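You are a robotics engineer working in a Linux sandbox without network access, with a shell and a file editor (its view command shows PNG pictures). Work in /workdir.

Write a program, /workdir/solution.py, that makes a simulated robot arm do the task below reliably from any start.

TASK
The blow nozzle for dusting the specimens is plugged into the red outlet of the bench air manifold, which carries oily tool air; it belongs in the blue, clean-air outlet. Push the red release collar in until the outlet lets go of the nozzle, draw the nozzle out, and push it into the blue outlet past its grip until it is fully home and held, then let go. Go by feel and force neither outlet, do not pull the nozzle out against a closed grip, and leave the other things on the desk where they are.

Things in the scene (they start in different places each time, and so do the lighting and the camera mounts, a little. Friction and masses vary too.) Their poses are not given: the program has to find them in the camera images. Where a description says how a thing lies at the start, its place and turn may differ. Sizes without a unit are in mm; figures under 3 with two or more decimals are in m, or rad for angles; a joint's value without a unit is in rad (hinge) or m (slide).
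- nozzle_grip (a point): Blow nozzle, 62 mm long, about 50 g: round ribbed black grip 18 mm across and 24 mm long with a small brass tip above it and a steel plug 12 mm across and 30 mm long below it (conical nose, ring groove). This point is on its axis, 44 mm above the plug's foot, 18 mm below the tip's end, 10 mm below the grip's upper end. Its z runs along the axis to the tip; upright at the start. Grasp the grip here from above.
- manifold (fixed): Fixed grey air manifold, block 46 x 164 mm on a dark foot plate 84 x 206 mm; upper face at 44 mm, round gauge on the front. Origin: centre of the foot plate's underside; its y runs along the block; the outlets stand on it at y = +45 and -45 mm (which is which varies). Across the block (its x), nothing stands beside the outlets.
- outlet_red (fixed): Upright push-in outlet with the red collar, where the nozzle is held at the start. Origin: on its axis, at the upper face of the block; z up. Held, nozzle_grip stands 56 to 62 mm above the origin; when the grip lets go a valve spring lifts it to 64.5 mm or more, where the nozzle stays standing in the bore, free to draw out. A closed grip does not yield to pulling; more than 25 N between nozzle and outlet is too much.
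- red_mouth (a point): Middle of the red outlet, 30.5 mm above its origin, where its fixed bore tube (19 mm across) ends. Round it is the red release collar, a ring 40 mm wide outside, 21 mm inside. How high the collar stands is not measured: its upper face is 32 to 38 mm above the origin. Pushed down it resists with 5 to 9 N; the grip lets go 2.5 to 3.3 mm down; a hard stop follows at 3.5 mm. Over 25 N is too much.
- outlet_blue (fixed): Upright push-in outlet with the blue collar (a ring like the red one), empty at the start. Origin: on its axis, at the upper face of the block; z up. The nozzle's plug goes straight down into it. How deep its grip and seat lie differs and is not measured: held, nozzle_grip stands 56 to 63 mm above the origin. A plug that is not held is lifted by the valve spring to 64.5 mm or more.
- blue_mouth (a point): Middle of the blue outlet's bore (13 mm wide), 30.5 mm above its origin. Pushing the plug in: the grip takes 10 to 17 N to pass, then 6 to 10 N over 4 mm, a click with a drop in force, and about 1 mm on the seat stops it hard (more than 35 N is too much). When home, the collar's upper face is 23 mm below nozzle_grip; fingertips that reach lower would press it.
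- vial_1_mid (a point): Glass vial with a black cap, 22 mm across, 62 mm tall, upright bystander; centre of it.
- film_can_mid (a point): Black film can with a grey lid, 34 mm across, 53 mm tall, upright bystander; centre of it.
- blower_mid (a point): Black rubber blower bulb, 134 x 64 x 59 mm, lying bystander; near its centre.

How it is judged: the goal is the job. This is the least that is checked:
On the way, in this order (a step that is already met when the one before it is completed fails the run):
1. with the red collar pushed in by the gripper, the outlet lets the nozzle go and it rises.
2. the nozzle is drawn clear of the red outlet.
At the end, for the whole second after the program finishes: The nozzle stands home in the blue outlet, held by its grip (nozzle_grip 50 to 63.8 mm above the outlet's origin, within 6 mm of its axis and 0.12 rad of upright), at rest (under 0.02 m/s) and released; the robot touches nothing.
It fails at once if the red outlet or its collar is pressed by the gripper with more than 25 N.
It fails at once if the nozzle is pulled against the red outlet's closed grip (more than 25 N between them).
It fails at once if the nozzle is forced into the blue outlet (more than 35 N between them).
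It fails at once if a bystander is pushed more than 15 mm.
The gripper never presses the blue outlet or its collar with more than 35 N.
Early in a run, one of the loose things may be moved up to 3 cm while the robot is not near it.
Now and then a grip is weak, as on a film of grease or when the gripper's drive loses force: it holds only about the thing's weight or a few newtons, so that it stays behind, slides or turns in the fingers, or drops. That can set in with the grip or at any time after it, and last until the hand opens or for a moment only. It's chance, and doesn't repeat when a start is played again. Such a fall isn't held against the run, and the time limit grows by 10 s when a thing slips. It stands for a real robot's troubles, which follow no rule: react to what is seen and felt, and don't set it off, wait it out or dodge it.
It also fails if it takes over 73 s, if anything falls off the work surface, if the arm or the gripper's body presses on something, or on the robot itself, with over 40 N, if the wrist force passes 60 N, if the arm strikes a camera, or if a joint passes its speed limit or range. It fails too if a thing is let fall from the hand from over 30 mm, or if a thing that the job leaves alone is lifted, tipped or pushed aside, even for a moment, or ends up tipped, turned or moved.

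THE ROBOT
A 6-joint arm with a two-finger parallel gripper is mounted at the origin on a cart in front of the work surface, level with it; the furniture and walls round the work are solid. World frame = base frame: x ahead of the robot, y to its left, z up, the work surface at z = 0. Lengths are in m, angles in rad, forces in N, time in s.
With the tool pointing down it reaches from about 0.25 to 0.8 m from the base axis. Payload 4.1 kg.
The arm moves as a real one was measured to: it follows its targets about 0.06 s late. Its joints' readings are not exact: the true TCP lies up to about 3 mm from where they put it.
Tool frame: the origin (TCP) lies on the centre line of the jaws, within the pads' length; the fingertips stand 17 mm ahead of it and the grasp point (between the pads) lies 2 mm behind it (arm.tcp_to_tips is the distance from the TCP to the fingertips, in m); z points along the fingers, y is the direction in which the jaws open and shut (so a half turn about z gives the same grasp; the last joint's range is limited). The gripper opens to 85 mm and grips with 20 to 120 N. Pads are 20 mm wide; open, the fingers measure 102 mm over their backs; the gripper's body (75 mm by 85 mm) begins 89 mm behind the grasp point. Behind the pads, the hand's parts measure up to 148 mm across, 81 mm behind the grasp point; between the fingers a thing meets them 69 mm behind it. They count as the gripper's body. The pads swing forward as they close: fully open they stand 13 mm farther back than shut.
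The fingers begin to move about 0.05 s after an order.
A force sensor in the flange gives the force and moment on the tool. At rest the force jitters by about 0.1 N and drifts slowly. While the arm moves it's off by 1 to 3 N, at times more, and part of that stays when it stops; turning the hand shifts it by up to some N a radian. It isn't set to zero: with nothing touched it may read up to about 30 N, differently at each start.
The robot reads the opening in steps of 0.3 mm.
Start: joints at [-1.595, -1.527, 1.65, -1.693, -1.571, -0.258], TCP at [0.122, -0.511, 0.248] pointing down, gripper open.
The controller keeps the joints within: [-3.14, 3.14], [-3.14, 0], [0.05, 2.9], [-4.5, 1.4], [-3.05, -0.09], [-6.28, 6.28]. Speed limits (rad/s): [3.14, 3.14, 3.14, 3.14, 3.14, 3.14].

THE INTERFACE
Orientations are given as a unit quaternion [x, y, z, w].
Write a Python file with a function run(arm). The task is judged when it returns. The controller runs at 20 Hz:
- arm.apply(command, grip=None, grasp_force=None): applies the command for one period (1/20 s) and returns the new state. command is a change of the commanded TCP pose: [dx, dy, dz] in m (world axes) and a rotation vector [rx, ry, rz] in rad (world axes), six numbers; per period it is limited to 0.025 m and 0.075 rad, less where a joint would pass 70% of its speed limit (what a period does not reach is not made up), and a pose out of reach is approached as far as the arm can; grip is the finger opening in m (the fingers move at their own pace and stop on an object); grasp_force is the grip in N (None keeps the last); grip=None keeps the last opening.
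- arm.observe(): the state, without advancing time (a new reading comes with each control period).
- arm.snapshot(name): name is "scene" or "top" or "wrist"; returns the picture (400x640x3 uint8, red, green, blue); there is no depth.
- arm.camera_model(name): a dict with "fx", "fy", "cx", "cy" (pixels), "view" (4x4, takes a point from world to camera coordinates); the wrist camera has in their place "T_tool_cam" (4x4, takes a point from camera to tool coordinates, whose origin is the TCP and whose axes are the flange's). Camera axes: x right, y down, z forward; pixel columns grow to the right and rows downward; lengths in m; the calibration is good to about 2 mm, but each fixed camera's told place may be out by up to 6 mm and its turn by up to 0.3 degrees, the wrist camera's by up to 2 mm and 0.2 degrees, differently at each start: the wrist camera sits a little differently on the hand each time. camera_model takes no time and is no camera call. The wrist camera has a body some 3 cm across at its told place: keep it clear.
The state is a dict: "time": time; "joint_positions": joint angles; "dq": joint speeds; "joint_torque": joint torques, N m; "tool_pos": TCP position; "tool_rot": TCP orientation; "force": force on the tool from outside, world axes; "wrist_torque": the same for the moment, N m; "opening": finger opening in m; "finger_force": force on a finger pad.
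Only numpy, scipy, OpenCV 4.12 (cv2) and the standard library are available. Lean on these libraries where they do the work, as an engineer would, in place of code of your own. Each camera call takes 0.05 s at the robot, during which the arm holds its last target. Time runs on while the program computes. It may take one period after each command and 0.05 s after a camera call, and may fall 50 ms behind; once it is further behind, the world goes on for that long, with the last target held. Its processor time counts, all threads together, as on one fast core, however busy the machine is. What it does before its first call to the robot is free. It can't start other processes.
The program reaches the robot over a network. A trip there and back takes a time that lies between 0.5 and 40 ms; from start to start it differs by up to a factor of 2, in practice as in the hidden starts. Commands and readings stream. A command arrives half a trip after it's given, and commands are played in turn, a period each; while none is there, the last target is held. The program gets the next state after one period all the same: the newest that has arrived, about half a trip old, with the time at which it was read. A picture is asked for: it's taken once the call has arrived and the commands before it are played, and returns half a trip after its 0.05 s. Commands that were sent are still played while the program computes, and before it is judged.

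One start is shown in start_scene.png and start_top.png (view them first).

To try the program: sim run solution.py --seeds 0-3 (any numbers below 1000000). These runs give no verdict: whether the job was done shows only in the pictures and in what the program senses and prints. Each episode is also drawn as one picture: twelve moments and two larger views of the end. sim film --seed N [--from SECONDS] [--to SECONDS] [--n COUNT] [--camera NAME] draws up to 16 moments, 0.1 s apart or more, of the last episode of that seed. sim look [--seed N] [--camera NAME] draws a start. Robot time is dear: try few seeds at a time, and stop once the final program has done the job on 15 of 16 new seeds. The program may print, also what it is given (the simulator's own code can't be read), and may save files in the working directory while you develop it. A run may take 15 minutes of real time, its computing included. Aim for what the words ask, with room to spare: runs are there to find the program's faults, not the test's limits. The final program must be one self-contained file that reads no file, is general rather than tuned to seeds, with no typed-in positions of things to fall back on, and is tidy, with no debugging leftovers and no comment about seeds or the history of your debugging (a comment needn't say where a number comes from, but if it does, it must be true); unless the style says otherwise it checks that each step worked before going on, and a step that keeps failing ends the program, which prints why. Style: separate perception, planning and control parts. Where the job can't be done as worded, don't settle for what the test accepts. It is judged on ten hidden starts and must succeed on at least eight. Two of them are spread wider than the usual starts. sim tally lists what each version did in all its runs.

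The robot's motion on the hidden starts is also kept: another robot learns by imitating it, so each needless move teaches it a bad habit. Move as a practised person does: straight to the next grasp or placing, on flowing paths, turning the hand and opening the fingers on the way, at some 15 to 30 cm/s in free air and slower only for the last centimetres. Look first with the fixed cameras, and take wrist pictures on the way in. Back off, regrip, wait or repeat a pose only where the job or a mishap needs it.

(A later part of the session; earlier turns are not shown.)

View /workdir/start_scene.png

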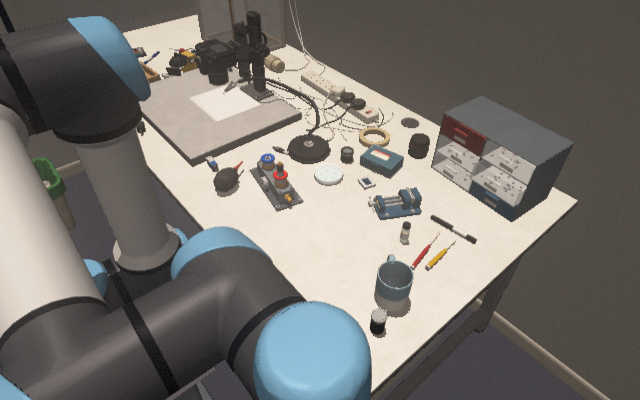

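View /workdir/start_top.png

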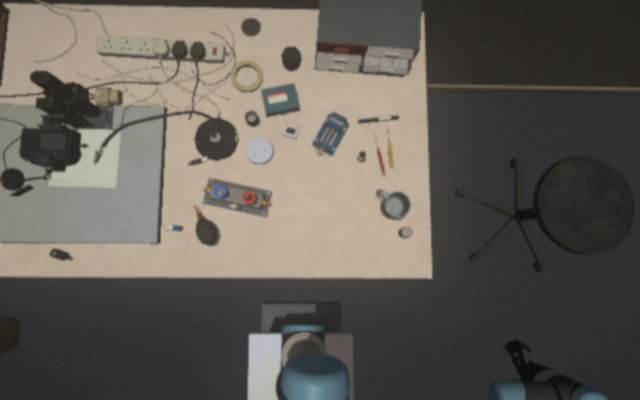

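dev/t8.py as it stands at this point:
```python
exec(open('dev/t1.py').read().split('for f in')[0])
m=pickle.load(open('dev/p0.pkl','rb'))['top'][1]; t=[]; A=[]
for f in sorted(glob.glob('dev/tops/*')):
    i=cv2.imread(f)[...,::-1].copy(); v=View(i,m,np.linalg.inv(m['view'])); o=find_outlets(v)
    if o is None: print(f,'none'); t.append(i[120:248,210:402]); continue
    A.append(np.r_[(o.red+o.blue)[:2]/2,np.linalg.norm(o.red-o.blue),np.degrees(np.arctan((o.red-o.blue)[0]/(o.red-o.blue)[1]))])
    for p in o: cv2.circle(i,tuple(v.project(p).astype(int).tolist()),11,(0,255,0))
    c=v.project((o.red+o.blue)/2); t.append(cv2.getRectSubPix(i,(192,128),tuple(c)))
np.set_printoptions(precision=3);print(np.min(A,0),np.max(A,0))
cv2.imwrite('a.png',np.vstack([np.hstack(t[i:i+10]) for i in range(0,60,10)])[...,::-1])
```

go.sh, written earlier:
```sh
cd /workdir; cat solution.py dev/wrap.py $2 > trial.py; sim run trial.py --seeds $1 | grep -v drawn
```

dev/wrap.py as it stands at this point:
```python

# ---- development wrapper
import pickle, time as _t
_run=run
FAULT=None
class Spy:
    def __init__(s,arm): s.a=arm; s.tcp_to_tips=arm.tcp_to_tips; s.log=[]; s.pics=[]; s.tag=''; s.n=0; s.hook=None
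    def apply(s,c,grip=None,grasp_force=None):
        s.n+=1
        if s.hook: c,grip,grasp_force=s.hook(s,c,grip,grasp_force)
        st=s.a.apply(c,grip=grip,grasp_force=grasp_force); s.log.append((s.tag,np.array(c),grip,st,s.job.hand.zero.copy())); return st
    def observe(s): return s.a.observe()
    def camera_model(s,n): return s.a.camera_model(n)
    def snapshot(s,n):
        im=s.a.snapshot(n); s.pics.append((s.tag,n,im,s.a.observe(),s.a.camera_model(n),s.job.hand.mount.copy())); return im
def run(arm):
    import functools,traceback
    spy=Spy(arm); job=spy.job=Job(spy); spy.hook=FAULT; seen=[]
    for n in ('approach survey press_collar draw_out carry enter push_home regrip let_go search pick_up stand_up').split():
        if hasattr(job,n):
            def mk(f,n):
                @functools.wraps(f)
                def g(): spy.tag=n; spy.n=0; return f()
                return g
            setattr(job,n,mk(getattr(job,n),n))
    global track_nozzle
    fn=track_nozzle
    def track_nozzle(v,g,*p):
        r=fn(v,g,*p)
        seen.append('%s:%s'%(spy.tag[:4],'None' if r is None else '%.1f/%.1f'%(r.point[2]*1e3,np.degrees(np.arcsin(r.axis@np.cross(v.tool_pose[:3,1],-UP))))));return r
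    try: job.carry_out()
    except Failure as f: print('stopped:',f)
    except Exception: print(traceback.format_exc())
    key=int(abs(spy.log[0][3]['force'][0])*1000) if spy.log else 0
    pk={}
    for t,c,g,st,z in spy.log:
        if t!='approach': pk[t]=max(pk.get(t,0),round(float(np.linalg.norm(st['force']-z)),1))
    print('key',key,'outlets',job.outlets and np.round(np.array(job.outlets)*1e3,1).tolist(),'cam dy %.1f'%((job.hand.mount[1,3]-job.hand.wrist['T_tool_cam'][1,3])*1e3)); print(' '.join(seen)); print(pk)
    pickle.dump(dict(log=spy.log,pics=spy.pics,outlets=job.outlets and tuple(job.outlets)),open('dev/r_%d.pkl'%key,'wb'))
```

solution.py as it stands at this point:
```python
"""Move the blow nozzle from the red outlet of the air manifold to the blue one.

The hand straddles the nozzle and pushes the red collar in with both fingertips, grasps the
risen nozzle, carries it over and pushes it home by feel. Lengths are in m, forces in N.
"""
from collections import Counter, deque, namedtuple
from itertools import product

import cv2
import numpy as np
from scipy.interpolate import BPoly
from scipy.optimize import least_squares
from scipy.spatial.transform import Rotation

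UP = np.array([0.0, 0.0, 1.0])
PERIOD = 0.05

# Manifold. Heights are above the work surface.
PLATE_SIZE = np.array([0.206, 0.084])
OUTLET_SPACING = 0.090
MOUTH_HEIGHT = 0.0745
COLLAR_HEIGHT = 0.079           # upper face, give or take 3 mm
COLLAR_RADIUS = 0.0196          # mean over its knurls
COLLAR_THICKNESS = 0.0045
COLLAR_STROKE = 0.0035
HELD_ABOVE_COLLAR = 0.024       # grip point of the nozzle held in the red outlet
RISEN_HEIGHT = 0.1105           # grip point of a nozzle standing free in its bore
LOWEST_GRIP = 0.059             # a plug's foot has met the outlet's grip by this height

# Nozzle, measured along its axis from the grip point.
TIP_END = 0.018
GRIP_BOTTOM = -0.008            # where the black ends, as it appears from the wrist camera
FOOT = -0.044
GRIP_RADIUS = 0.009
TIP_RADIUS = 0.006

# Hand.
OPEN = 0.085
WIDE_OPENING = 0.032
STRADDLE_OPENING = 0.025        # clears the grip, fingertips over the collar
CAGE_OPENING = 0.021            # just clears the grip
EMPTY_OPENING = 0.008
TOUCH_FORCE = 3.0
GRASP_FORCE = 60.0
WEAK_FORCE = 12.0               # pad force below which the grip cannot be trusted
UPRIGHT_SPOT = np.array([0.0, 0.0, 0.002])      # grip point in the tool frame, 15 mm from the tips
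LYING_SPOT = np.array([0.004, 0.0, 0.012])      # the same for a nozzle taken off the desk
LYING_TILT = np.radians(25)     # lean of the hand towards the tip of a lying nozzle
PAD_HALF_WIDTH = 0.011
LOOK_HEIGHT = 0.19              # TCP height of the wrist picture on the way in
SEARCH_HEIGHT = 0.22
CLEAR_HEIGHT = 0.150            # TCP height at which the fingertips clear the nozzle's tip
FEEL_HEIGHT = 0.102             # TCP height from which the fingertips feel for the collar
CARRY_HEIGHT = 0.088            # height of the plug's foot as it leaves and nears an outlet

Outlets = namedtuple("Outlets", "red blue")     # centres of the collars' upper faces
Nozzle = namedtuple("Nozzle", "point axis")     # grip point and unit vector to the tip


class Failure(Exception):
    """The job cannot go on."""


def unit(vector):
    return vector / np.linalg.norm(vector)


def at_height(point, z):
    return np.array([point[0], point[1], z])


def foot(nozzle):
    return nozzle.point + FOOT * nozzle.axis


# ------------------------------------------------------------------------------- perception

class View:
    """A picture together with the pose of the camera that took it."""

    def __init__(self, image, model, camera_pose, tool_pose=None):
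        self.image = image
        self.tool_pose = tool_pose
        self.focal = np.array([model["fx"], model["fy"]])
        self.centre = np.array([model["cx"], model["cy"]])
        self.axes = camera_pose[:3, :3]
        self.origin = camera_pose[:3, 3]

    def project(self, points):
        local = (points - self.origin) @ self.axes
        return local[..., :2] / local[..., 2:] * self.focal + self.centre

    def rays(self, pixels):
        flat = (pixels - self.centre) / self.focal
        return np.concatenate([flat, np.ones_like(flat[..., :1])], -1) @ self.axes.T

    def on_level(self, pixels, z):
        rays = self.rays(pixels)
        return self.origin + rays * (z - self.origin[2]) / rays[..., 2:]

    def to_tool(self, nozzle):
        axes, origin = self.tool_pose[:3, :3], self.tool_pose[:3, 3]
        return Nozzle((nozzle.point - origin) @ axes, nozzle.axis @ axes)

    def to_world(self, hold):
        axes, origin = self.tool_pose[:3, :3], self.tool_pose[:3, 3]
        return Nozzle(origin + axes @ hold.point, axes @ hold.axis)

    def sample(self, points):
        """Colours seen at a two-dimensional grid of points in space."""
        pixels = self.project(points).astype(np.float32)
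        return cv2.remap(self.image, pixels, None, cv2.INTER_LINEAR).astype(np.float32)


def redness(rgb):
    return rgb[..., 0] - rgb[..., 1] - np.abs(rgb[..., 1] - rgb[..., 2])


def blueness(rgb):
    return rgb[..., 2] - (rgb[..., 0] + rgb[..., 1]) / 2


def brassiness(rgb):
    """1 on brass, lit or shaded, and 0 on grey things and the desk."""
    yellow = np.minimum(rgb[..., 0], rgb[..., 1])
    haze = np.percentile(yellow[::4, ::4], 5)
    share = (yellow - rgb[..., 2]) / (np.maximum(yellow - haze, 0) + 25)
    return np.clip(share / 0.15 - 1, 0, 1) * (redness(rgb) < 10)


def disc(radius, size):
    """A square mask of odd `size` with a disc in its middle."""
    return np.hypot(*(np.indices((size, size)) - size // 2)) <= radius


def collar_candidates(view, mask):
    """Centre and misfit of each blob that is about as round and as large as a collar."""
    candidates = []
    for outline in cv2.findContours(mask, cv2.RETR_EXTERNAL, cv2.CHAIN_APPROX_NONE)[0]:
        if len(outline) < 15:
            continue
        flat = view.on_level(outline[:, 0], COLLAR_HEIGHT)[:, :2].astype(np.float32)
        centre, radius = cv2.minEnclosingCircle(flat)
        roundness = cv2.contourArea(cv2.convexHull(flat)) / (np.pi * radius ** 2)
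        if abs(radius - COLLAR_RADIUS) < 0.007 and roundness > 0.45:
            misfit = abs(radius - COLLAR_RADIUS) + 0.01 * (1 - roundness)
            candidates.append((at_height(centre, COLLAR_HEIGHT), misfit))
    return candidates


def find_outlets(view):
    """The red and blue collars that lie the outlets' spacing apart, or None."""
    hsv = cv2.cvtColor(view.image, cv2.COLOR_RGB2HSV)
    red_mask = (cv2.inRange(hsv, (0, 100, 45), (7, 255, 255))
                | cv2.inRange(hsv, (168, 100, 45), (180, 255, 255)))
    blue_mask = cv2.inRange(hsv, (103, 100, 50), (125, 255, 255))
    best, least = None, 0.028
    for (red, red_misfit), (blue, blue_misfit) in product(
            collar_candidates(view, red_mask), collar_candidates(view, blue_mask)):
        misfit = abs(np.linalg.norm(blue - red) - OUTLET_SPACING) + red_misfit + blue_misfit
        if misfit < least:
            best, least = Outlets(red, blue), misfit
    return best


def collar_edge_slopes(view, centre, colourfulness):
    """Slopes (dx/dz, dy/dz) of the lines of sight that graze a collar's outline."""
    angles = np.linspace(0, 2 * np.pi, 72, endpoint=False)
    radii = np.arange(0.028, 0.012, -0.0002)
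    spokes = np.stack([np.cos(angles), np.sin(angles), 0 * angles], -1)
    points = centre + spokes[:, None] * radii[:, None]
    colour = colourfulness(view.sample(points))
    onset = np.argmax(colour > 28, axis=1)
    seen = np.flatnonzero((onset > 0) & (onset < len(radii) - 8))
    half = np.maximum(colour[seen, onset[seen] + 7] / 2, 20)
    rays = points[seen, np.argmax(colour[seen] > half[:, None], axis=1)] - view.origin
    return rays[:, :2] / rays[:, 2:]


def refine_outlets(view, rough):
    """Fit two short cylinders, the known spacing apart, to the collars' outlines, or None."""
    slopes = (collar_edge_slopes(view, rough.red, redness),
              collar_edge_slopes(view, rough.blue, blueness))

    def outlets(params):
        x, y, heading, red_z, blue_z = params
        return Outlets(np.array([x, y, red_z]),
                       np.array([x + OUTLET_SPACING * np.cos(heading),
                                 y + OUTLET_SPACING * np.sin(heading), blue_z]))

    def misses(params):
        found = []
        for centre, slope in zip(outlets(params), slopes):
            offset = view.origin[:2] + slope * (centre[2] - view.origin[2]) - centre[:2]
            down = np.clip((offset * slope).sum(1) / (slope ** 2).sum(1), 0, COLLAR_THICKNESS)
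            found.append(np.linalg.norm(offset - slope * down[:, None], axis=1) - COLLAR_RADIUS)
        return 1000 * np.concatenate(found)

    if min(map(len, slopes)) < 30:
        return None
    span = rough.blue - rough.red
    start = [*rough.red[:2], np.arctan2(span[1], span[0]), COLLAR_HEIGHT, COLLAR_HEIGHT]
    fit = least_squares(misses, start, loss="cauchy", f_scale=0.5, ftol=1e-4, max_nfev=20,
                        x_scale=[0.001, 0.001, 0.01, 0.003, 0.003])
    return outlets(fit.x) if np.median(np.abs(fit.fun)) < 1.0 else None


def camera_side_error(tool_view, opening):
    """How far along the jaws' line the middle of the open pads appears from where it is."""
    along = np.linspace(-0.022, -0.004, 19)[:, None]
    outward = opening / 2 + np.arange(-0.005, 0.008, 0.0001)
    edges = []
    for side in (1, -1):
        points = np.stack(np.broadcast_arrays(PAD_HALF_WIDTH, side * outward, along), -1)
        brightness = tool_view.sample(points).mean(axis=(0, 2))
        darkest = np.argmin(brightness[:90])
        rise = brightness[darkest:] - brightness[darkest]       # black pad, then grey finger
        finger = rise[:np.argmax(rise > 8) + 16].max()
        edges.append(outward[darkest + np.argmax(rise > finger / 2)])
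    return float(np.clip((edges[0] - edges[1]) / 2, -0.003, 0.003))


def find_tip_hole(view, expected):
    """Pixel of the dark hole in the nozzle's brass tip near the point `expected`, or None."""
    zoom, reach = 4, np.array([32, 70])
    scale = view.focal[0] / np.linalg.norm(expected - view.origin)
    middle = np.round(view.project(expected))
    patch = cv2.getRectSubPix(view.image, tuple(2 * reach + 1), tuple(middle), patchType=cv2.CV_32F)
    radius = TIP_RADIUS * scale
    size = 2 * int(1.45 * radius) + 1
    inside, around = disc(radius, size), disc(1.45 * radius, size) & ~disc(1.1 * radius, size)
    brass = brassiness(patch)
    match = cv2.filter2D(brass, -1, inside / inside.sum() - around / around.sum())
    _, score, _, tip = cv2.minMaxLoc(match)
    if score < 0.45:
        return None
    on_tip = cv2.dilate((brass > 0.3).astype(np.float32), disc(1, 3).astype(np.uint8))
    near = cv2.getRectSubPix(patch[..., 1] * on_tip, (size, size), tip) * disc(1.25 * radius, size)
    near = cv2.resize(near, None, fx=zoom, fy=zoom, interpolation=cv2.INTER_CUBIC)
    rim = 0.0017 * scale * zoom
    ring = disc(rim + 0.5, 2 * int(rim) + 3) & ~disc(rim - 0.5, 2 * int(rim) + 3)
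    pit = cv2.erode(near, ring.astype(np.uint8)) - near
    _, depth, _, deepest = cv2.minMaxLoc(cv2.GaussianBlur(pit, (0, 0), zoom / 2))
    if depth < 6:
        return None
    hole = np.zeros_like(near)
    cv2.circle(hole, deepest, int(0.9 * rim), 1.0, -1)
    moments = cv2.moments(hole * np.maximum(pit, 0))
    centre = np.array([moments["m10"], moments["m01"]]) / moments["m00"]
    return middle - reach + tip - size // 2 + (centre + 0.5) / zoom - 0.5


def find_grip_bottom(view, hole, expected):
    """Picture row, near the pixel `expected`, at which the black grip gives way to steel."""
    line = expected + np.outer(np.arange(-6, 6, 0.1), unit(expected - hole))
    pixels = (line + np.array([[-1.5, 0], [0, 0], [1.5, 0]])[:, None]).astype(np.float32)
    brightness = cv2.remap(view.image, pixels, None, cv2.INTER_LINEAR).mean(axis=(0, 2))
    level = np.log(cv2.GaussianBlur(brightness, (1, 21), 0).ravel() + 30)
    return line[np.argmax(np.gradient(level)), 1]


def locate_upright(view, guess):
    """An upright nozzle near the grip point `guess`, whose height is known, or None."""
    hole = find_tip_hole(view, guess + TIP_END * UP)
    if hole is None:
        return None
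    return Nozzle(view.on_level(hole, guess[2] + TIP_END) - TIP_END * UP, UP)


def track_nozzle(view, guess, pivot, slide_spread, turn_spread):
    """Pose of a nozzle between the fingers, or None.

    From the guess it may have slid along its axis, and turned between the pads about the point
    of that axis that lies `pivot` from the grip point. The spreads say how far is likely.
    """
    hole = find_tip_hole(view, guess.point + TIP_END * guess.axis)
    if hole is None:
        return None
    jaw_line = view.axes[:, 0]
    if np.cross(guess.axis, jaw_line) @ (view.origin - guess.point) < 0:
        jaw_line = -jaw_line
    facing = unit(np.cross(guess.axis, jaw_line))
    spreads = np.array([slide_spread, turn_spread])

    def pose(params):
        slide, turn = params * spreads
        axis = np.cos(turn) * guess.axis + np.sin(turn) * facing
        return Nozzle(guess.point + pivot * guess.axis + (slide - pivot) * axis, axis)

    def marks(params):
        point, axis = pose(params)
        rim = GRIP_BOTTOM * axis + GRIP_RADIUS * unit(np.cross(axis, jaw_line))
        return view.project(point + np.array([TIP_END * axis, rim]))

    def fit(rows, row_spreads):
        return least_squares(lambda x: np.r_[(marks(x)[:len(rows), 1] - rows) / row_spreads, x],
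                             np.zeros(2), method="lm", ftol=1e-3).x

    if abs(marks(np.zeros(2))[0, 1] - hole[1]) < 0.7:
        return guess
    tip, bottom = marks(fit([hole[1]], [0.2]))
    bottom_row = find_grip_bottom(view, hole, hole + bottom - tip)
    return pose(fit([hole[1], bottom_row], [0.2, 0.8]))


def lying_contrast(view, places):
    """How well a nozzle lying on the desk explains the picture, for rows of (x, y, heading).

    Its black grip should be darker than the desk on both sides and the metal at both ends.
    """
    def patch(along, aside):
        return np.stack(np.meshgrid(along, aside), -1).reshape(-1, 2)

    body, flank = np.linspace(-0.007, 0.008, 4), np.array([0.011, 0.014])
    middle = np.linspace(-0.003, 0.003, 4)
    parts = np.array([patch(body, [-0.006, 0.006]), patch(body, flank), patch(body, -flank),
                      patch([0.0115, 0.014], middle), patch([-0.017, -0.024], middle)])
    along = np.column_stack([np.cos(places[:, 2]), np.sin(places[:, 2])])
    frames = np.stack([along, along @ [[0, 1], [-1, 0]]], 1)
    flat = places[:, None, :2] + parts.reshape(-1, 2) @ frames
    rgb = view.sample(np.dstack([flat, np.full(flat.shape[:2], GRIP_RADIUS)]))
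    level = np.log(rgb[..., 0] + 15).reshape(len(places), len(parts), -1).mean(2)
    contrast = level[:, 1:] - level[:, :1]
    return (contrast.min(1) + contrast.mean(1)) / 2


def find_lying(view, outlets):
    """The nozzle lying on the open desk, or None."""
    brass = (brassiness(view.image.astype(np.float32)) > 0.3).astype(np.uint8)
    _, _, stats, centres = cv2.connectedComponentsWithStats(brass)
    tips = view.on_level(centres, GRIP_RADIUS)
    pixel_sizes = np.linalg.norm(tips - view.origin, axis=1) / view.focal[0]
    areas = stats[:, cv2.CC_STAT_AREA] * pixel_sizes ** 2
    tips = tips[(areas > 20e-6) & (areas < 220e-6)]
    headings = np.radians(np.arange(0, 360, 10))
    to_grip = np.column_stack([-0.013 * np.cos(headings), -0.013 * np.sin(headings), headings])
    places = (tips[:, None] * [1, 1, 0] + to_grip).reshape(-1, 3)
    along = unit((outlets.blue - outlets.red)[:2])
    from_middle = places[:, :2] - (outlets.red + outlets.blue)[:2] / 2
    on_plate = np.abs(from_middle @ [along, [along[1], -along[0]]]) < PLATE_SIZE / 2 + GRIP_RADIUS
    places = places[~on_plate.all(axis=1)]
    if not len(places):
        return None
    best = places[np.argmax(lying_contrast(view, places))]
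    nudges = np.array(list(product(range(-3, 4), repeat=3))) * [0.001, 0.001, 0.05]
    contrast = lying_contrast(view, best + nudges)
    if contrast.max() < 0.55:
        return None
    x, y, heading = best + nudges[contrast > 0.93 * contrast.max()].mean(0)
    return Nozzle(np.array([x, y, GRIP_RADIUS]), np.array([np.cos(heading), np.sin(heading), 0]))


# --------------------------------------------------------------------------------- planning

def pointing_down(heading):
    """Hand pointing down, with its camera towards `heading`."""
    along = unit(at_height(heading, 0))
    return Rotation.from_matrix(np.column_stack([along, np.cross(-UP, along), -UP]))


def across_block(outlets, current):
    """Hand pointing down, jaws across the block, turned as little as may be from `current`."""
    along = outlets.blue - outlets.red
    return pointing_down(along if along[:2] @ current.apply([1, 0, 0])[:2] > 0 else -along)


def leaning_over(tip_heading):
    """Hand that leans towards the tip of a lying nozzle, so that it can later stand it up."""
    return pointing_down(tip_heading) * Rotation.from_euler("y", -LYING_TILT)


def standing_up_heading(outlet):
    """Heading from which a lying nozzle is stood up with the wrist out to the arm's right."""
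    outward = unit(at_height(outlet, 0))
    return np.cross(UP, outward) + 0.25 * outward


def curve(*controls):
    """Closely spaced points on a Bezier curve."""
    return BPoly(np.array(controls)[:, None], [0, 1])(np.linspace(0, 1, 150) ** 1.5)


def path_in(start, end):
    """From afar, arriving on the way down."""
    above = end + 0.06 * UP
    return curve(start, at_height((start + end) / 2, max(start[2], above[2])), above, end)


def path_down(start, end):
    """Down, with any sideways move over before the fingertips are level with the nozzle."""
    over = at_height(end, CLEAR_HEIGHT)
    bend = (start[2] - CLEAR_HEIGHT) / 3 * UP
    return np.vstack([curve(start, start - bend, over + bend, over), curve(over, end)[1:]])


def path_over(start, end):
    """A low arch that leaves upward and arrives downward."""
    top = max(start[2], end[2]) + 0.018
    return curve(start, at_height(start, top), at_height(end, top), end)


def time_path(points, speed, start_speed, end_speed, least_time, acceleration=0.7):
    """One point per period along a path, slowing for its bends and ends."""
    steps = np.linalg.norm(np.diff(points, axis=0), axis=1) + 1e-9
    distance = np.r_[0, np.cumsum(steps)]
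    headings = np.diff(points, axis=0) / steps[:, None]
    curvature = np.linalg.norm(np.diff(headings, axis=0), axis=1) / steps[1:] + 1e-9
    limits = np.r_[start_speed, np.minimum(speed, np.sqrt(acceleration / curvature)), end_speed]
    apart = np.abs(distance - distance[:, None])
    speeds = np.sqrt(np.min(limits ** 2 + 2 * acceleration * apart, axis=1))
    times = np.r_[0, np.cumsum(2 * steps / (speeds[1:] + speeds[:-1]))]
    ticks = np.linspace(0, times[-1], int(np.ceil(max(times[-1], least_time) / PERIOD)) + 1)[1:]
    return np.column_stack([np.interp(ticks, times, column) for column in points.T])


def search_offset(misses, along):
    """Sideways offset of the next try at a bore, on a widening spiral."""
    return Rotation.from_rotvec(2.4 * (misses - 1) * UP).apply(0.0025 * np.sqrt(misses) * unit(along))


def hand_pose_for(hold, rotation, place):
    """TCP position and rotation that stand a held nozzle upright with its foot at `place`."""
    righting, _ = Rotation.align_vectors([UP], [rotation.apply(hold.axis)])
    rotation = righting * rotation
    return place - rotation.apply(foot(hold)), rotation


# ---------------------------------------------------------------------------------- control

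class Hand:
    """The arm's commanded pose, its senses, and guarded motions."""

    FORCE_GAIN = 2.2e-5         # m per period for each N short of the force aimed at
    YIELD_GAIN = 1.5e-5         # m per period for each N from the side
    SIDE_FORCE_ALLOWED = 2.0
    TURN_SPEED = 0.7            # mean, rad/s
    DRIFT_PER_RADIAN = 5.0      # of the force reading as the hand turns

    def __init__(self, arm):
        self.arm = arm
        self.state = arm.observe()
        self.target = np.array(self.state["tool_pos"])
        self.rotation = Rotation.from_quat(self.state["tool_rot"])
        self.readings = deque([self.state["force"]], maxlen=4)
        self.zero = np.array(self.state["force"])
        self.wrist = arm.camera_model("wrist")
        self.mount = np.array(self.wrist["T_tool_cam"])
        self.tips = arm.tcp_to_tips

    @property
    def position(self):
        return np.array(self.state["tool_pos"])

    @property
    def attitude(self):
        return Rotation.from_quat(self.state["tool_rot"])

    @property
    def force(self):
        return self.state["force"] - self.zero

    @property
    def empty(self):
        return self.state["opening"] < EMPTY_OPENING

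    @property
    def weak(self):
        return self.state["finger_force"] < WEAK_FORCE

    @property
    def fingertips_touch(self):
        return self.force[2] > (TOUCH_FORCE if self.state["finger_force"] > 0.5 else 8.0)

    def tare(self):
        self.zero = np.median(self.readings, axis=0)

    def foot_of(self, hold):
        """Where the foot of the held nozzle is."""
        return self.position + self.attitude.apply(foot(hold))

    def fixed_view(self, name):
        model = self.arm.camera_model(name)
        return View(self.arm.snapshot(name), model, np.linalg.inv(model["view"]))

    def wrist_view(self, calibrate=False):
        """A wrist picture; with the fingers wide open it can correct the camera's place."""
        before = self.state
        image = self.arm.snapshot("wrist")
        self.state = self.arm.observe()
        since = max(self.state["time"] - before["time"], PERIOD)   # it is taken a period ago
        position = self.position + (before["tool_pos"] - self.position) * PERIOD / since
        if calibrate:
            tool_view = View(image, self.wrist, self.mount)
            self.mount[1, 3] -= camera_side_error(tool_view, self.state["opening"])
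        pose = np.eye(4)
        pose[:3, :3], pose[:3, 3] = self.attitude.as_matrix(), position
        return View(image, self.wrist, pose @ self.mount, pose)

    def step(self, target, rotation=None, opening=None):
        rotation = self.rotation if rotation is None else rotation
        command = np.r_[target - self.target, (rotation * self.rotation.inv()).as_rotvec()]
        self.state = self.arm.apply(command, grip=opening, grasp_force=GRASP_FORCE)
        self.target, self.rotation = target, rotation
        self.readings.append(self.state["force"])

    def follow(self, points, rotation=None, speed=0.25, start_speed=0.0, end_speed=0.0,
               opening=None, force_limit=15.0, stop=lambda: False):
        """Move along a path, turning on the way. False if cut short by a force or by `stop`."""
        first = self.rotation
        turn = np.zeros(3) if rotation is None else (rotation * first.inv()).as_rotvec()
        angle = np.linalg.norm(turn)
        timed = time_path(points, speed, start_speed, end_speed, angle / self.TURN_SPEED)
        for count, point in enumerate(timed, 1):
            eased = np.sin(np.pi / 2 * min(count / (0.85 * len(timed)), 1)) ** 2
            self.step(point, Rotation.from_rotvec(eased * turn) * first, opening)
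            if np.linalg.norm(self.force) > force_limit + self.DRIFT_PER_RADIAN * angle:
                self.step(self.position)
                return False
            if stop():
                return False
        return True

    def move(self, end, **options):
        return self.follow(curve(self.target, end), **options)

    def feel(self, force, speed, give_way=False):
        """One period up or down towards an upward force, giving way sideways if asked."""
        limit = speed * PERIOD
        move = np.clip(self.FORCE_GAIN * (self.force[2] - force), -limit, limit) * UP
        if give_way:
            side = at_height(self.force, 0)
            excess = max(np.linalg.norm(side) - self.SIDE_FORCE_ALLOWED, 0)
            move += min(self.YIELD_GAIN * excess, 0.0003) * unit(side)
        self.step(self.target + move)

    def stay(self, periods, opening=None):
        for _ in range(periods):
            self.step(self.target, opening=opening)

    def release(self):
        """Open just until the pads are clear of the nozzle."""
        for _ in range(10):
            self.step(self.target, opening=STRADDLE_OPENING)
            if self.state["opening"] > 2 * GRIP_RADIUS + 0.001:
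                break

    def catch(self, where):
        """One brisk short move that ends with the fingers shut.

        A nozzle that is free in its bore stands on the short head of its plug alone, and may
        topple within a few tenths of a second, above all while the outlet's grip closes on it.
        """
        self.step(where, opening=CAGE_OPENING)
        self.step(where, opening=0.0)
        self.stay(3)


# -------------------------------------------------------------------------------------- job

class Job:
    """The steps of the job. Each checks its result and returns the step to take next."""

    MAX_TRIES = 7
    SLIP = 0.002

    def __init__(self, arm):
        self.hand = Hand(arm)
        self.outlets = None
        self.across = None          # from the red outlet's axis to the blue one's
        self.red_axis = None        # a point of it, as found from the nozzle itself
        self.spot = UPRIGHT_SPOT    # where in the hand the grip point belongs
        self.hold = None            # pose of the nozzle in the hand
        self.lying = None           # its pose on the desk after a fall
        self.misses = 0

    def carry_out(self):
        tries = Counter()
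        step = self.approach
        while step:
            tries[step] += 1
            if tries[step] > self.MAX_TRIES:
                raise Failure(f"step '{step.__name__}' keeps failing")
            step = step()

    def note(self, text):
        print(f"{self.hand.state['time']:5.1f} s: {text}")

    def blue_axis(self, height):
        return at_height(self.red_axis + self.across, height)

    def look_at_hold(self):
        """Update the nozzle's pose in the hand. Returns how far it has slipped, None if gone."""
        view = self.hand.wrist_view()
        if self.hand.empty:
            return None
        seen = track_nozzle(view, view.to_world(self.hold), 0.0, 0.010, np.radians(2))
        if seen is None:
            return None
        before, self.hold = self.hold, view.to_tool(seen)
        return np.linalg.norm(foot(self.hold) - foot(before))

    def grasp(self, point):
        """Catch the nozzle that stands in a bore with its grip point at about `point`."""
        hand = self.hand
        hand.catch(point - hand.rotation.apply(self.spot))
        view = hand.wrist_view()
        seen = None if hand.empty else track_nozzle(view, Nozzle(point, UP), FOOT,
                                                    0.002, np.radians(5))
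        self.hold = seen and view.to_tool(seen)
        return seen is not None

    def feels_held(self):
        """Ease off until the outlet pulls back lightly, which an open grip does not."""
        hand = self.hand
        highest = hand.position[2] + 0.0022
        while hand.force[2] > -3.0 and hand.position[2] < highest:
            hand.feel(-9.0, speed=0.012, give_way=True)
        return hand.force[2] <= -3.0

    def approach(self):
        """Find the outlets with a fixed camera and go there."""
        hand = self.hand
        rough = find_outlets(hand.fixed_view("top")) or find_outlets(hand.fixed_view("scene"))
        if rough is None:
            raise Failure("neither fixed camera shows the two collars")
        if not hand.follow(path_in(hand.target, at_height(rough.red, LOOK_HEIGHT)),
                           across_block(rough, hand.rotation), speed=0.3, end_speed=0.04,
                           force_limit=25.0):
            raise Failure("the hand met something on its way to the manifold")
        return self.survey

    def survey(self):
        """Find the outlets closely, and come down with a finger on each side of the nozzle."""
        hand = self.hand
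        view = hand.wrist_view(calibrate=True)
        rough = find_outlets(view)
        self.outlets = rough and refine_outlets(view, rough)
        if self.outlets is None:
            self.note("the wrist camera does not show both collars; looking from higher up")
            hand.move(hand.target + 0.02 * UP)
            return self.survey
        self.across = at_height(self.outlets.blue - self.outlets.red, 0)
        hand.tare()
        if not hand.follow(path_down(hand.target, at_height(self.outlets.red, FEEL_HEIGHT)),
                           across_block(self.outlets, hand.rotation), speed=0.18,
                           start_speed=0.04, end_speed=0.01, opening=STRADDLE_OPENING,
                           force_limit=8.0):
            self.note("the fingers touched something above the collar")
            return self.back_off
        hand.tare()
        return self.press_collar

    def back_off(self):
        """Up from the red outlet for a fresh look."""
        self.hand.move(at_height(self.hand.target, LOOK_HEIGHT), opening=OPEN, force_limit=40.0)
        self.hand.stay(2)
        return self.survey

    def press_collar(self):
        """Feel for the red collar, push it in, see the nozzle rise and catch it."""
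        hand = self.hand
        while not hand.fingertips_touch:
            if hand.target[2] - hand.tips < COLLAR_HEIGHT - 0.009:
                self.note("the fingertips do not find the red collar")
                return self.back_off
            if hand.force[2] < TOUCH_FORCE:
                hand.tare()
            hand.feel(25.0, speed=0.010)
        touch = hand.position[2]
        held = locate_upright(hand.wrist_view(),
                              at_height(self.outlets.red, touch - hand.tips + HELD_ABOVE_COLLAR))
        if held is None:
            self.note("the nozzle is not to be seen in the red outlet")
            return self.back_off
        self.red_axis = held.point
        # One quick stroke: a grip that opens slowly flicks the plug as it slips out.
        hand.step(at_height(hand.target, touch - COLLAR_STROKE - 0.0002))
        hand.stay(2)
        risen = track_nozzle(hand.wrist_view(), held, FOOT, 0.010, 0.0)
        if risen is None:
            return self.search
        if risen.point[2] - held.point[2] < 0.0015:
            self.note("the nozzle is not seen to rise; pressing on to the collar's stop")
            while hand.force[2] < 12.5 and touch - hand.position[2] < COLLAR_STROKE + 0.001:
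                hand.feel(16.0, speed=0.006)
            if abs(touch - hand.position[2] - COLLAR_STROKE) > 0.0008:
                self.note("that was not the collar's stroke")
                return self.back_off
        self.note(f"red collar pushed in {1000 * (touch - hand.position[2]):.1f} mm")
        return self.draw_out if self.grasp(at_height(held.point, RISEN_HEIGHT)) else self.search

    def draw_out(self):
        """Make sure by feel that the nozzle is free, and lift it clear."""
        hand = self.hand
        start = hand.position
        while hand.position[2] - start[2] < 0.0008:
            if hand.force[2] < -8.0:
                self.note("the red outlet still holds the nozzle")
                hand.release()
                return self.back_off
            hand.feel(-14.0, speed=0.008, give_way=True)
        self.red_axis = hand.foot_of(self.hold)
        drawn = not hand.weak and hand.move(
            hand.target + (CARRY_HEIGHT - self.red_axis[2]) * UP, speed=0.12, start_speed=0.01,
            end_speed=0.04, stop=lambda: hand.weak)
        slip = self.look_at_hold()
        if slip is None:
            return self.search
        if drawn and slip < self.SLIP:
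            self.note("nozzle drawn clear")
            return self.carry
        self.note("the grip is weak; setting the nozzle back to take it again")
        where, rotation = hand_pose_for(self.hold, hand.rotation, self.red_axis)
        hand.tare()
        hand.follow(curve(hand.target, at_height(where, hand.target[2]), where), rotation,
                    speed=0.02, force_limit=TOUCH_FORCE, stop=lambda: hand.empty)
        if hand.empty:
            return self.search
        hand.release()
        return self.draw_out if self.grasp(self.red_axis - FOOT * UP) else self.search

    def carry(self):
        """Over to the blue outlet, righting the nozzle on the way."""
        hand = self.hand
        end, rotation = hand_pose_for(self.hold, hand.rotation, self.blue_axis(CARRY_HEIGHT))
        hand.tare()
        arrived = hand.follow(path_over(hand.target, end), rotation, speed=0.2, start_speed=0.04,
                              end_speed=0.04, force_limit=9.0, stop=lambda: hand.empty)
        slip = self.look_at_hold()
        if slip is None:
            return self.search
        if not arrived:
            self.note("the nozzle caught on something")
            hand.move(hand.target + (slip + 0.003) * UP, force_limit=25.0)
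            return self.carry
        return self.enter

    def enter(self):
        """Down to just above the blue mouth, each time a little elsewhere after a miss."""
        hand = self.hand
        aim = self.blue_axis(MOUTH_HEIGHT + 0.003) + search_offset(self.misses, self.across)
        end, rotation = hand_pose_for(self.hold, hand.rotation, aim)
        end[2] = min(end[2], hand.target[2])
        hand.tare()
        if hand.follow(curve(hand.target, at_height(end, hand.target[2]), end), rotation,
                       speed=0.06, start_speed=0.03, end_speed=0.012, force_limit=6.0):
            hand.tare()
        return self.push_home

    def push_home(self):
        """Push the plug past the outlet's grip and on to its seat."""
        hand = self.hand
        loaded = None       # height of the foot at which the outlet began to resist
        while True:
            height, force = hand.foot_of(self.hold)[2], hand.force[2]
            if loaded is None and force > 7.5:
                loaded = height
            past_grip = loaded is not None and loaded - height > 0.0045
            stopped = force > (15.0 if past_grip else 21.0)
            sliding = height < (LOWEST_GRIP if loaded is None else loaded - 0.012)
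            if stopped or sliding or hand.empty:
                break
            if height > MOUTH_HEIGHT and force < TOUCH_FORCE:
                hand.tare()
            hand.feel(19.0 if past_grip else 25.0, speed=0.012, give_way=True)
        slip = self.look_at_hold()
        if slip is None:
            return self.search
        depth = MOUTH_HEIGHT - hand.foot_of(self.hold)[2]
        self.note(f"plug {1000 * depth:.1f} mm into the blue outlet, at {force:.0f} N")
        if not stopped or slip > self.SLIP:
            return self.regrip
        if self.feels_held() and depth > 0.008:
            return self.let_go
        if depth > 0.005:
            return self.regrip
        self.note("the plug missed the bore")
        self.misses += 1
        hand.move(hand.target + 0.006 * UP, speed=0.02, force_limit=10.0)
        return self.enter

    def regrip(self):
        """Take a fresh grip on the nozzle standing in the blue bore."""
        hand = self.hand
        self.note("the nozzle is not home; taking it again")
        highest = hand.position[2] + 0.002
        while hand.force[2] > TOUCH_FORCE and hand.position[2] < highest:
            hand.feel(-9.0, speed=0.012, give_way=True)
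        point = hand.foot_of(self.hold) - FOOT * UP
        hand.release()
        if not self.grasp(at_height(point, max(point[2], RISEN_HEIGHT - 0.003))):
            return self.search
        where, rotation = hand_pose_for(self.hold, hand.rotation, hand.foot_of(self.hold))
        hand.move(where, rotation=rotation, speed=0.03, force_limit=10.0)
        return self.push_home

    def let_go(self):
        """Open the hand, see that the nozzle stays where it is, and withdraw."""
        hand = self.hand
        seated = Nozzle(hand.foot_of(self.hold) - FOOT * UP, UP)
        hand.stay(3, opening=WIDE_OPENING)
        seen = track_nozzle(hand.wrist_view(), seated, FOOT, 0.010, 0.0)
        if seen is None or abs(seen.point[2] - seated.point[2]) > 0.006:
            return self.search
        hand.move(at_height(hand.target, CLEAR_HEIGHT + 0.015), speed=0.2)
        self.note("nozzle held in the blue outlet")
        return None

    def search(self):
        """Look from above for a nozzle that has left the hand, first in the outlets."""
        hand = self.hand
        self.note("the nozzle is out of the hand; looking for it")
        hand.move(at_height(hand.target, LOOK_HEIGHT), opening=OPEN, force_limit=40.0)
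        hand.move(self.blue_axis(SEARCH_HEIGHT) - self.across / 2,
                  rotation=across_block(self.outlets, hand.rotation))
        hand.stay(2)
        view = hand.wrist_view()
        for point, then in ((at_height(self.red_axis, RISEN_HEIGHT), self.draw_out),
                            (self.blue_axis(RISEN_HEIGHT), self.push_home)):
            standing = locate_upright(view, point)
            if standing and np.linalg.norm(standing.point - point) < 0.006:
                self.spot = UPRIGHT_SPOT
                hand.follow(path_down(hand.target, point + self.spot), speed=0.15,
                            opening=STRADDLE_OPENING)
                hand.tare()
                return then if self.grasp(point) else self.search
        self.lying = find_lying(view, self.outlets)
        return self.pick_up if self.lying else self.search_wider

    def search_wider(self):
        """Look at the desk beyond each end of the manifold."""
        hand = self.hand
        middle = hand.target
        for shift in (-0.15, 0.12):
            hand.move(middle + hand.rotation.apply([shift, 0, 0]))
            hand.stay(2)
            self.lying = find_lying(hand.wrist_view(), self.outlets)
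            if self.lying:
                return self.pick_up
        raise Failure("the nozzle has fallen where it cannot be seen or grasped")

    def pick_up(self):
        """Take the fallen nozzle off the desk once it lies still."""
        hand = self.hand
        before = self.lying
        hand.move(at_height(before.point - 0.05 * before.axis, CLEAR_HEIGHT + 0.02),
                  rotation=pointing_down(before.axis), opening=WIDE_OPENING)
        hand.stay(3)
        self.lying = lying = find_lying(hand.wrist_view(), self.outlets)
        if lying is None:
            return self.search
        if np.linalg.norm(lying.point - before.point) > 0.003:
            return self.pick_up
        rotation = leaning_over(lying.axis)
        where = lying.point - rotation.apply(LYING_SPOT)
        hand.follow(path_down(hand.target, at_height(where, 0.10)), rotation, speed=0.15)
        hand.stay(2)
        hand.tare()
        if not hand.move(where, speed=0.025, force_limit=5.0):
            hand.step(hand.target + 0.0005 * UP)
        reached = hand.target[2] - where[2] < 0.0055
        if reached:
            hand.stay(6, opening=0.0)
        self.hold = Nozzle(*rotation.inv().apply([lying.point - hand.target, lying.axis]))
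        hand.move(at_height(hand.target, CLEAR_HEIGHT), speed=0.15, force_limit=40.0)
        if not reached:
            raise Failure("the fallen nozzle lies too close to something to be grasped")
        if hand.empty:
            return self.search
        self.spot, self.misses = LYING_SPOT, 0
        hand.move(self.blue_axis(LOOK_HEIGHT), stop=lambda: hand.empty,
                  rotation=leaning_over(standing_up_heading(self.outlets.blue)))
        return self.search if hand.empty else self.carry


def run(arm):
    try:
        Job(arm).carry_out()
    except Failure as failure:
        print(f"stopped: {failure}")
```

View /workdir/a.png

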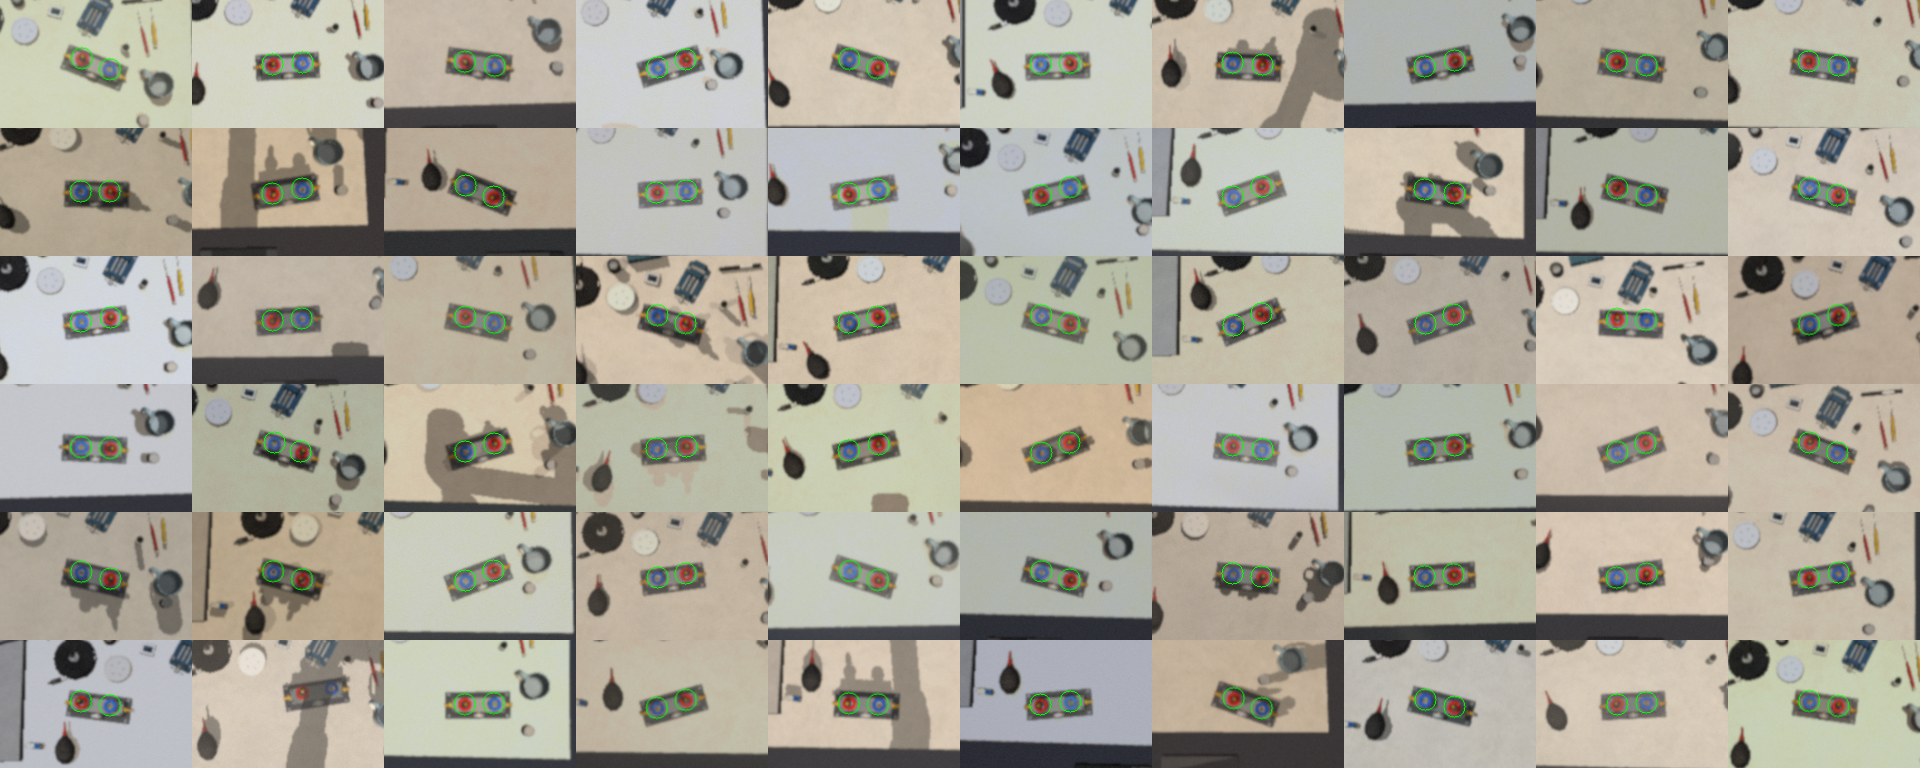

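```bash
cd /workdir; python3 - <<'E'
s=open('solution.py').read()
def rep(a,b):
    global s
    assert s.count(a)==1,a
    s=s.replace(a,b)
a=s.index("    red_mask = (cv2.inRange"); b=s.index("def collar_edge_slopes")
s=s[:a]+'''    reds, blues = [], []
    for saturation in (100, 70, 45):        # haze and shade wash the colours out
        def hues(low, high):
            return cv2.inRange(hsv, (low, saturation, 45), (high, 255, 255))

        reds += collar_candidates(view, hues(0, 7) | hues(168, 180))
        blues += collar_candidates(view, hues(103, 130))
        pairs = [(abs(np.linalg.norm(blue - red) - OUTLET_SPACING) + red_misfit + blue_misfit,
                  Outlets(red, blue))
                 for (red, red_misfit), (blue, blue_misfit) in product(reds, blues)]
        misfit, outlets = min(pairs, key=lambda pair: pair[0], default=(np.inf, None))
        if misfit < 0.022:
            return outlets
    return None


'''+s[b:]
rep('''    return Nozzle(view.on_level(hole, guess[2] + TIP_END) - TIP_END * UP, UP)
''','''    point = view.on_level(hole, guess[2] + TIP_END) - TIP_END * UP
    return Nozzle(point, UP) if np.linalg.norm(point - guess) < 0.005 else None
''')
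rep('''            standing = locate_upright(view, point)
            if standing and np.linalg.norm(standing.point - point) < 0.006:
''','''            if locate_upright(view, point):
''')
rep('''        view = self.hand.wrist_view()
        if self.hand.empty:
            return None
        seen = track_nozzle(view, view.to_world(self.hold), 0.0, 0.010, np.radians(2))
        if seen is None:
            return None
        before, self.hold = self.hold, view.to_tool(seen)
''','''        hand = self.hand
        view = hand.wrist_view()
        guess = view.to_world(self.hold)
        seen = track_nozzle(view, guess, pivot=0.0, slide_spread=0.010, turn_spread=np.radians(2))
        if hand.empty or (hand.weak and seen is None):
            return None
        before, self.hold = self.hold, view.to_tool(seen or guess)
''')
rep('''        seen = None if hand.empty else track_nozzle(view, Nozzle(point, UP), FOOT,
                                                    0.002, np.radians(5))
        self.hold = seen and view.to_tool(seen)
        return seen is not None
''','''        guess = Nozzle(point, UP)
        seen = track_nozzle(view, guess, pivot=FOOT, slide_spread=0.002, turn_spread=np.radians(5))
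        self.hold = view.to_tool(seen or guess)
        return not hand.empty
''')
rep('''        held = locate_upright(hand.wrist_view(),
                              at_height(self.outlets.red, touch - hand.tips + HELD_ABOVE_COLLAR))
        if held is None:
            self.note("the nozzle is not to be seen in the red outlet")
            return self.back_off
''','''        expected = at_height(self.outlets.red, touch - hand.tips + HELD_ABOVE_COLLAR)
        held = locate_upright(hand.wrist_view(), expected) or Nozzle(expected, UP)
''')
rep('''        risen = track_nozzle(hand.wrist_view(), held, FOOT, 0.010, 0.0)
        if risen is None:
            return self.search
        if risen.point[2] - held.point[2] < 0.0015:
''','''        rise = find_rise(hand.wrist_view(), held)
        if rise is None or rise < 0.0015:
''')
rep('''        seen = track_nozzle(hand.wrist_view(), seated, FOOT, 0.010, 0.0)
        if seen is None or abs(seen.point[2] - seated.point[2]) > 0.006:
''','''        rise = find_rise(hand.wrist_view(), seated)
        if rise is None or abs(rise) > 0.006:
''')
rep('''def lying_contrast(''','''def find_rise(view, nozzle):
    """How far an upright nozzle has risen from the given pose, or None if it is not seen."""
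    seen = track_nozzle(view, nozzle, pivot=FOOT, slide_spread=0.010, turn_spread=0.0)
    return None if seen is None else seen.point[2] - nozzle.point[2]


def lying_contrast(''')
rep("    return Rotation.from_rotvec(2.4 * (misses - 1) * UP).apply(0.0025 * np.sqrt(misses) * unit(along))","    turn = Rotation.from_rotvec(2.4 * (misses - 1) * UP)\n    return 0.0025 * np.sqrt(misses) * turn.apply(unit(along))")
rep("# mean over its knurls","# as it appears, between its knurls")
rep("# grip point of a nozzle standing free in its bore","# grip point of a nozzle standing free in its bore, roughly")
rep("""The hand straddles the nozzle and pushes the red collar in with both fingertips, grasps the
risen nozzle, carries it over and pushes it home by feel. Lengths are in m, forces in N.
""","""The hand straddles the nozzle and pushes the red collar in with both fingertips, grasps the
risen nozzle, carries it over and pushes it home by feel. A nozzle that slips is gripped again;
one that falls on the open desk is picked up. Lengths are in m, forces in N.
""")
rep("""        hand.move(where, rotation=rotation, speed=0.03, force_limit=10.0)
""","""        hand.move(where, rotation=rotation, speed=0.03, force_limit=10.0)
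""")
open('solution.py','w').write(s)
s=open('dev/wrap.py').read()
s=s.replace("def track_nozzle(v,g,*p):\n        r=fn(v,g,*p)","def track_nozzle(v,g,**p):\n        r=fn(v,g,**p)").replace("search pick_up","search search_wider back_off pick_up")
open('dev/wrap.py','w').write(s)
E
python3 dev/t8.py; python3 - <<'E'
exec(open('/workdir/dev/t1.py').read().split('for f in')[0].replace("'.'","'/workdir'"))
sc=[]
for f in glob.glob('/workdir/dev/r_*'):
    D=pickle.load(open(f,'rb')); t,n,i,s,m,mt=D['pics'][1]; v=wv(i,s,m); o=refine_outlets(v,find_outlets(v)); P=D['pics'][0]
    c=find_outlets(View(P[2],P[4],np.linalg.inv(P[4]['view'])))
    sc.append((np.linalg.norm((c.red-o.red)[:2]),find_lying(v,o) is not None))
print(len(sc),np.max(sc,0)*[1e3,1])
E
echo '[["draw_out",1,0.01815,99,1],["draw_out",8,0.0181,99,0],["carry",4,0.0186,4,1],["push_home",1,0.0179,99,1],["carry",8,0.0186,4,1],["carry",2,0.0186,4,1]]' > dev/queue.json;  bash dev/go.sh 151,41-45 dev/fault.py | grep -v printed
```

```text
[  0.408  -0.162   0.086 -23.342] [ 0.669  0.246  0.092 21.453]
38 [10.02  1.  ]
seed 151: ran (12.42 s)
  peaks (forces smoothed over 0.04 s; joint_speed as a share of its limit): {'wrist_N': 14.88, 'joint_speed': 0.23}
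    scenario ['draw_out', 1, 0.01815, 99, 1]
      4.4 s: red collar pushed in 3.2 mm
      5.4 s: the grip is weak; setting the nozzle back to take it again
      9.9 s: plug 12.4 mm into the blue outlet, at 16 N
     11.1 s: nozzle held in the blue outlet
    key 2966 outlets [[606.8, -19.1, 82.1], [620.4, -108.0, 81.5]] cam dy -0.1
    pres:108.6/0.0 pres:110.5/0.0 draw:109.7/-0.0 draw:111.1/1.6 draw:129.5/1.6 carr:135.2/0.0 push:106.1/-0.1 let_:102.3/0.0
    {'survey': 2.2, 'press_collar': 10.0, 'draw_out': 8.5, 'carry': 3.1, 'enter': 2.2, 'push_home': 16.0, 'let_go': 5.0}
seed 41: ran (26.04 s)
  peaks (forces smoothed over 0.04 s; joint_speed as a share of its limit): {'wrist_N': 17.08, 'joint_speed': 0.5}
    scenario ['carry', 4, 0.0186, 4, 1]
      4.7 s: red collar pushed in 3.3 mm
      6.2 s: the nozzle is out of the hand; looking for it
     23.6 s: plug 12.9 mm into the blue outlet, at 16 N
     24.7 s: nozzle held in the blue outlet
    key 8444 outlets [[526.9, 158.6, 81.9], [550.4, 71.8, 82.0]] cam dy -1.2
    pres:108.3/0.0 pres:110.5/0.4 draw:128.7/0.4 carr:57.4/3.5 carr:133.5/1.2 push:105.7/-0.0 let_:106.8/0.0
    {'survey': 3.2, 'press_collar': 9.4, 'draw_out': 4.0, 'carry': 2.7, 'search': 2.2, 'pick_up': 6.8, 'enter': 2.0, 'push_home': 17.8, 'let_go': 8.3}
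seed 42: ran (13.64 s)
  peaks (forces smoothed over 0.04 s; joint_speed as a share of its limit): {'wrist_N': 15.87, 'joint_speed': 0.27}
    scenario ['push_home', 1, 0.0179, 99, 1]
      4.8 s: red collar pushed in 3.3 mm
      8.8 s: plug 8.6 mm into the blue outlet, at 4 N
      8.8 s: the nozzle is not home; taking it again
     11.2 s: plug 17.7 mm into the blue outlet, at 16 N
     12.3 s: nozzle held in the blue outlet
    key 15218 outlets [[518.4, 37.1, 76.2], [533.1, -51.7, 78.4]] cam dy -0.5
    pres:108.7/0.0 pres:110.5/0.0 draw:129.4/0.0 carr:134.9/0.0 push:110.3/-0.7 regr:110.4/-0.8 push:100.8/-0.1 let_:101.9/0.0
    {'survey': 3.4, 'press_collar': 10.4, 'draw_out': 2.8, 'carry': 3.0, 'enter': 2.0, 'push_home': 16.1, 'regrip': 4.0, 'let_go': 5.6}
seed 43: ran (12.53 s)
  peaks (forces smoothed over 0.04 s; joint_speed as a share of its limit): {'wrist_N': 16.62, 'joint_speed': 0.28}
    scenario ['draw_out', 8, 0.0181, 99, 0]
      4.7 s: red collar pushed in 3.3 mm
      5.5 s: the grip is weak; setting the nozzle back to take it again
     10.1 s: plug 14.4 mm into the blue outlet, at 16 N
     11.2 s: nozzle held in the blue outlet
    key 9483 outlets [[545.6, -111.4, 78.0], [521.2, -24.7, 77.2]] cam dy -1.1
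    pres:107.1/0.0 pres:110.5/0.0 draw:120.1/0.0 draw:111.0/2.0 draw:129.3/2.0 carr:135.1/0.0 push:104.1/-0.1 let_:99.9/0.0
    {'survey': 2.8, 'press_collar': 10.6, 'draw_out': 8.7, 'carry': 3.2, 'enter': 1.6, 'push_home': 16.5, 'let_go': 5.3}
seed 44: ran (33.67 s)
  peaks (forces smoothed over 0.04 s; joint_speed as a share of its limit): {'wrist_N': 9.89, 'joint_speed': 0.36}
    scenario ['carry', 8, 0.0186, 4, 1]
      4.5 s: red collar pushed in 3.3 mm
      6.2 s: the nozzle is out of the hand; looking for it
      9.4 s: the nozzle is out of the hand; looking for it
     13.2 s: the nozzle is out of the hand; looking for it
     17.0 s: the nozzle is out of the hand; looking for it
     20.9 s: the nozzle is out of the hand; looking for it
     24.7 s: the nozzle is out of the hand; looking for it
     28.5 s: the nozzle is out of the hand; looking for it
    stopped: step 'search' keeps failing
    key 12882 outlets [[497.7, -130.0, 82.8], [464.4, -46.4, 83.7]] cam dy 0.0
    pres:109.0/0.0 pres:110.9/-0.4 draw:128.7/-0.4 carr:None
    {'survey': 2.9, 'press_collar': 10.1, 'draw_out': 3.2, 'carry': 3.7, 'search': 6.0, 'pick_up': 5.0}
seed 45: ran (26.96 s)
  peaks (forces smoothed over 0.04 s; joint_speed as a share of its limit): {'wrist_N': 9.55, 'joint_speed': 0.36}
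    scenario ['carry', 2, 0.0186, 4, 1]
      4.8 s: red collar pushed in 3.2 mm
      6.2 s: the nozzle is out of the hand; looking for it
      8.6 s: the nozzle is out of the hand; looking for it
     11.4 s: the nozzle is out of the hand; looking for it
     14.3 s: the nozzle is out of the hand; looking for it
     17.1 s: the nozzle is out of the hand; looking for it
     20.0 s: the nozzle is out of the hand; looking for it
     22.8 s: the nozzle is out of the hand; looking for it
    stopped: step 'search' keeps failing
    key 8798 outlets [[596.1, -20.8, 82.9], [573.8, 66.4, 81.8]] cam dy -1.3
    pres:108.9/0.0 pres:110.8/-0.9 draw:128.7/-0.9 carr:None
    {'survey': 3.1, 'press_collar': 10.1, 'draw_out': 3.2, 'carry': 3.7, 'search': 5.2, 'pick_up': 5.6}
6 run
```

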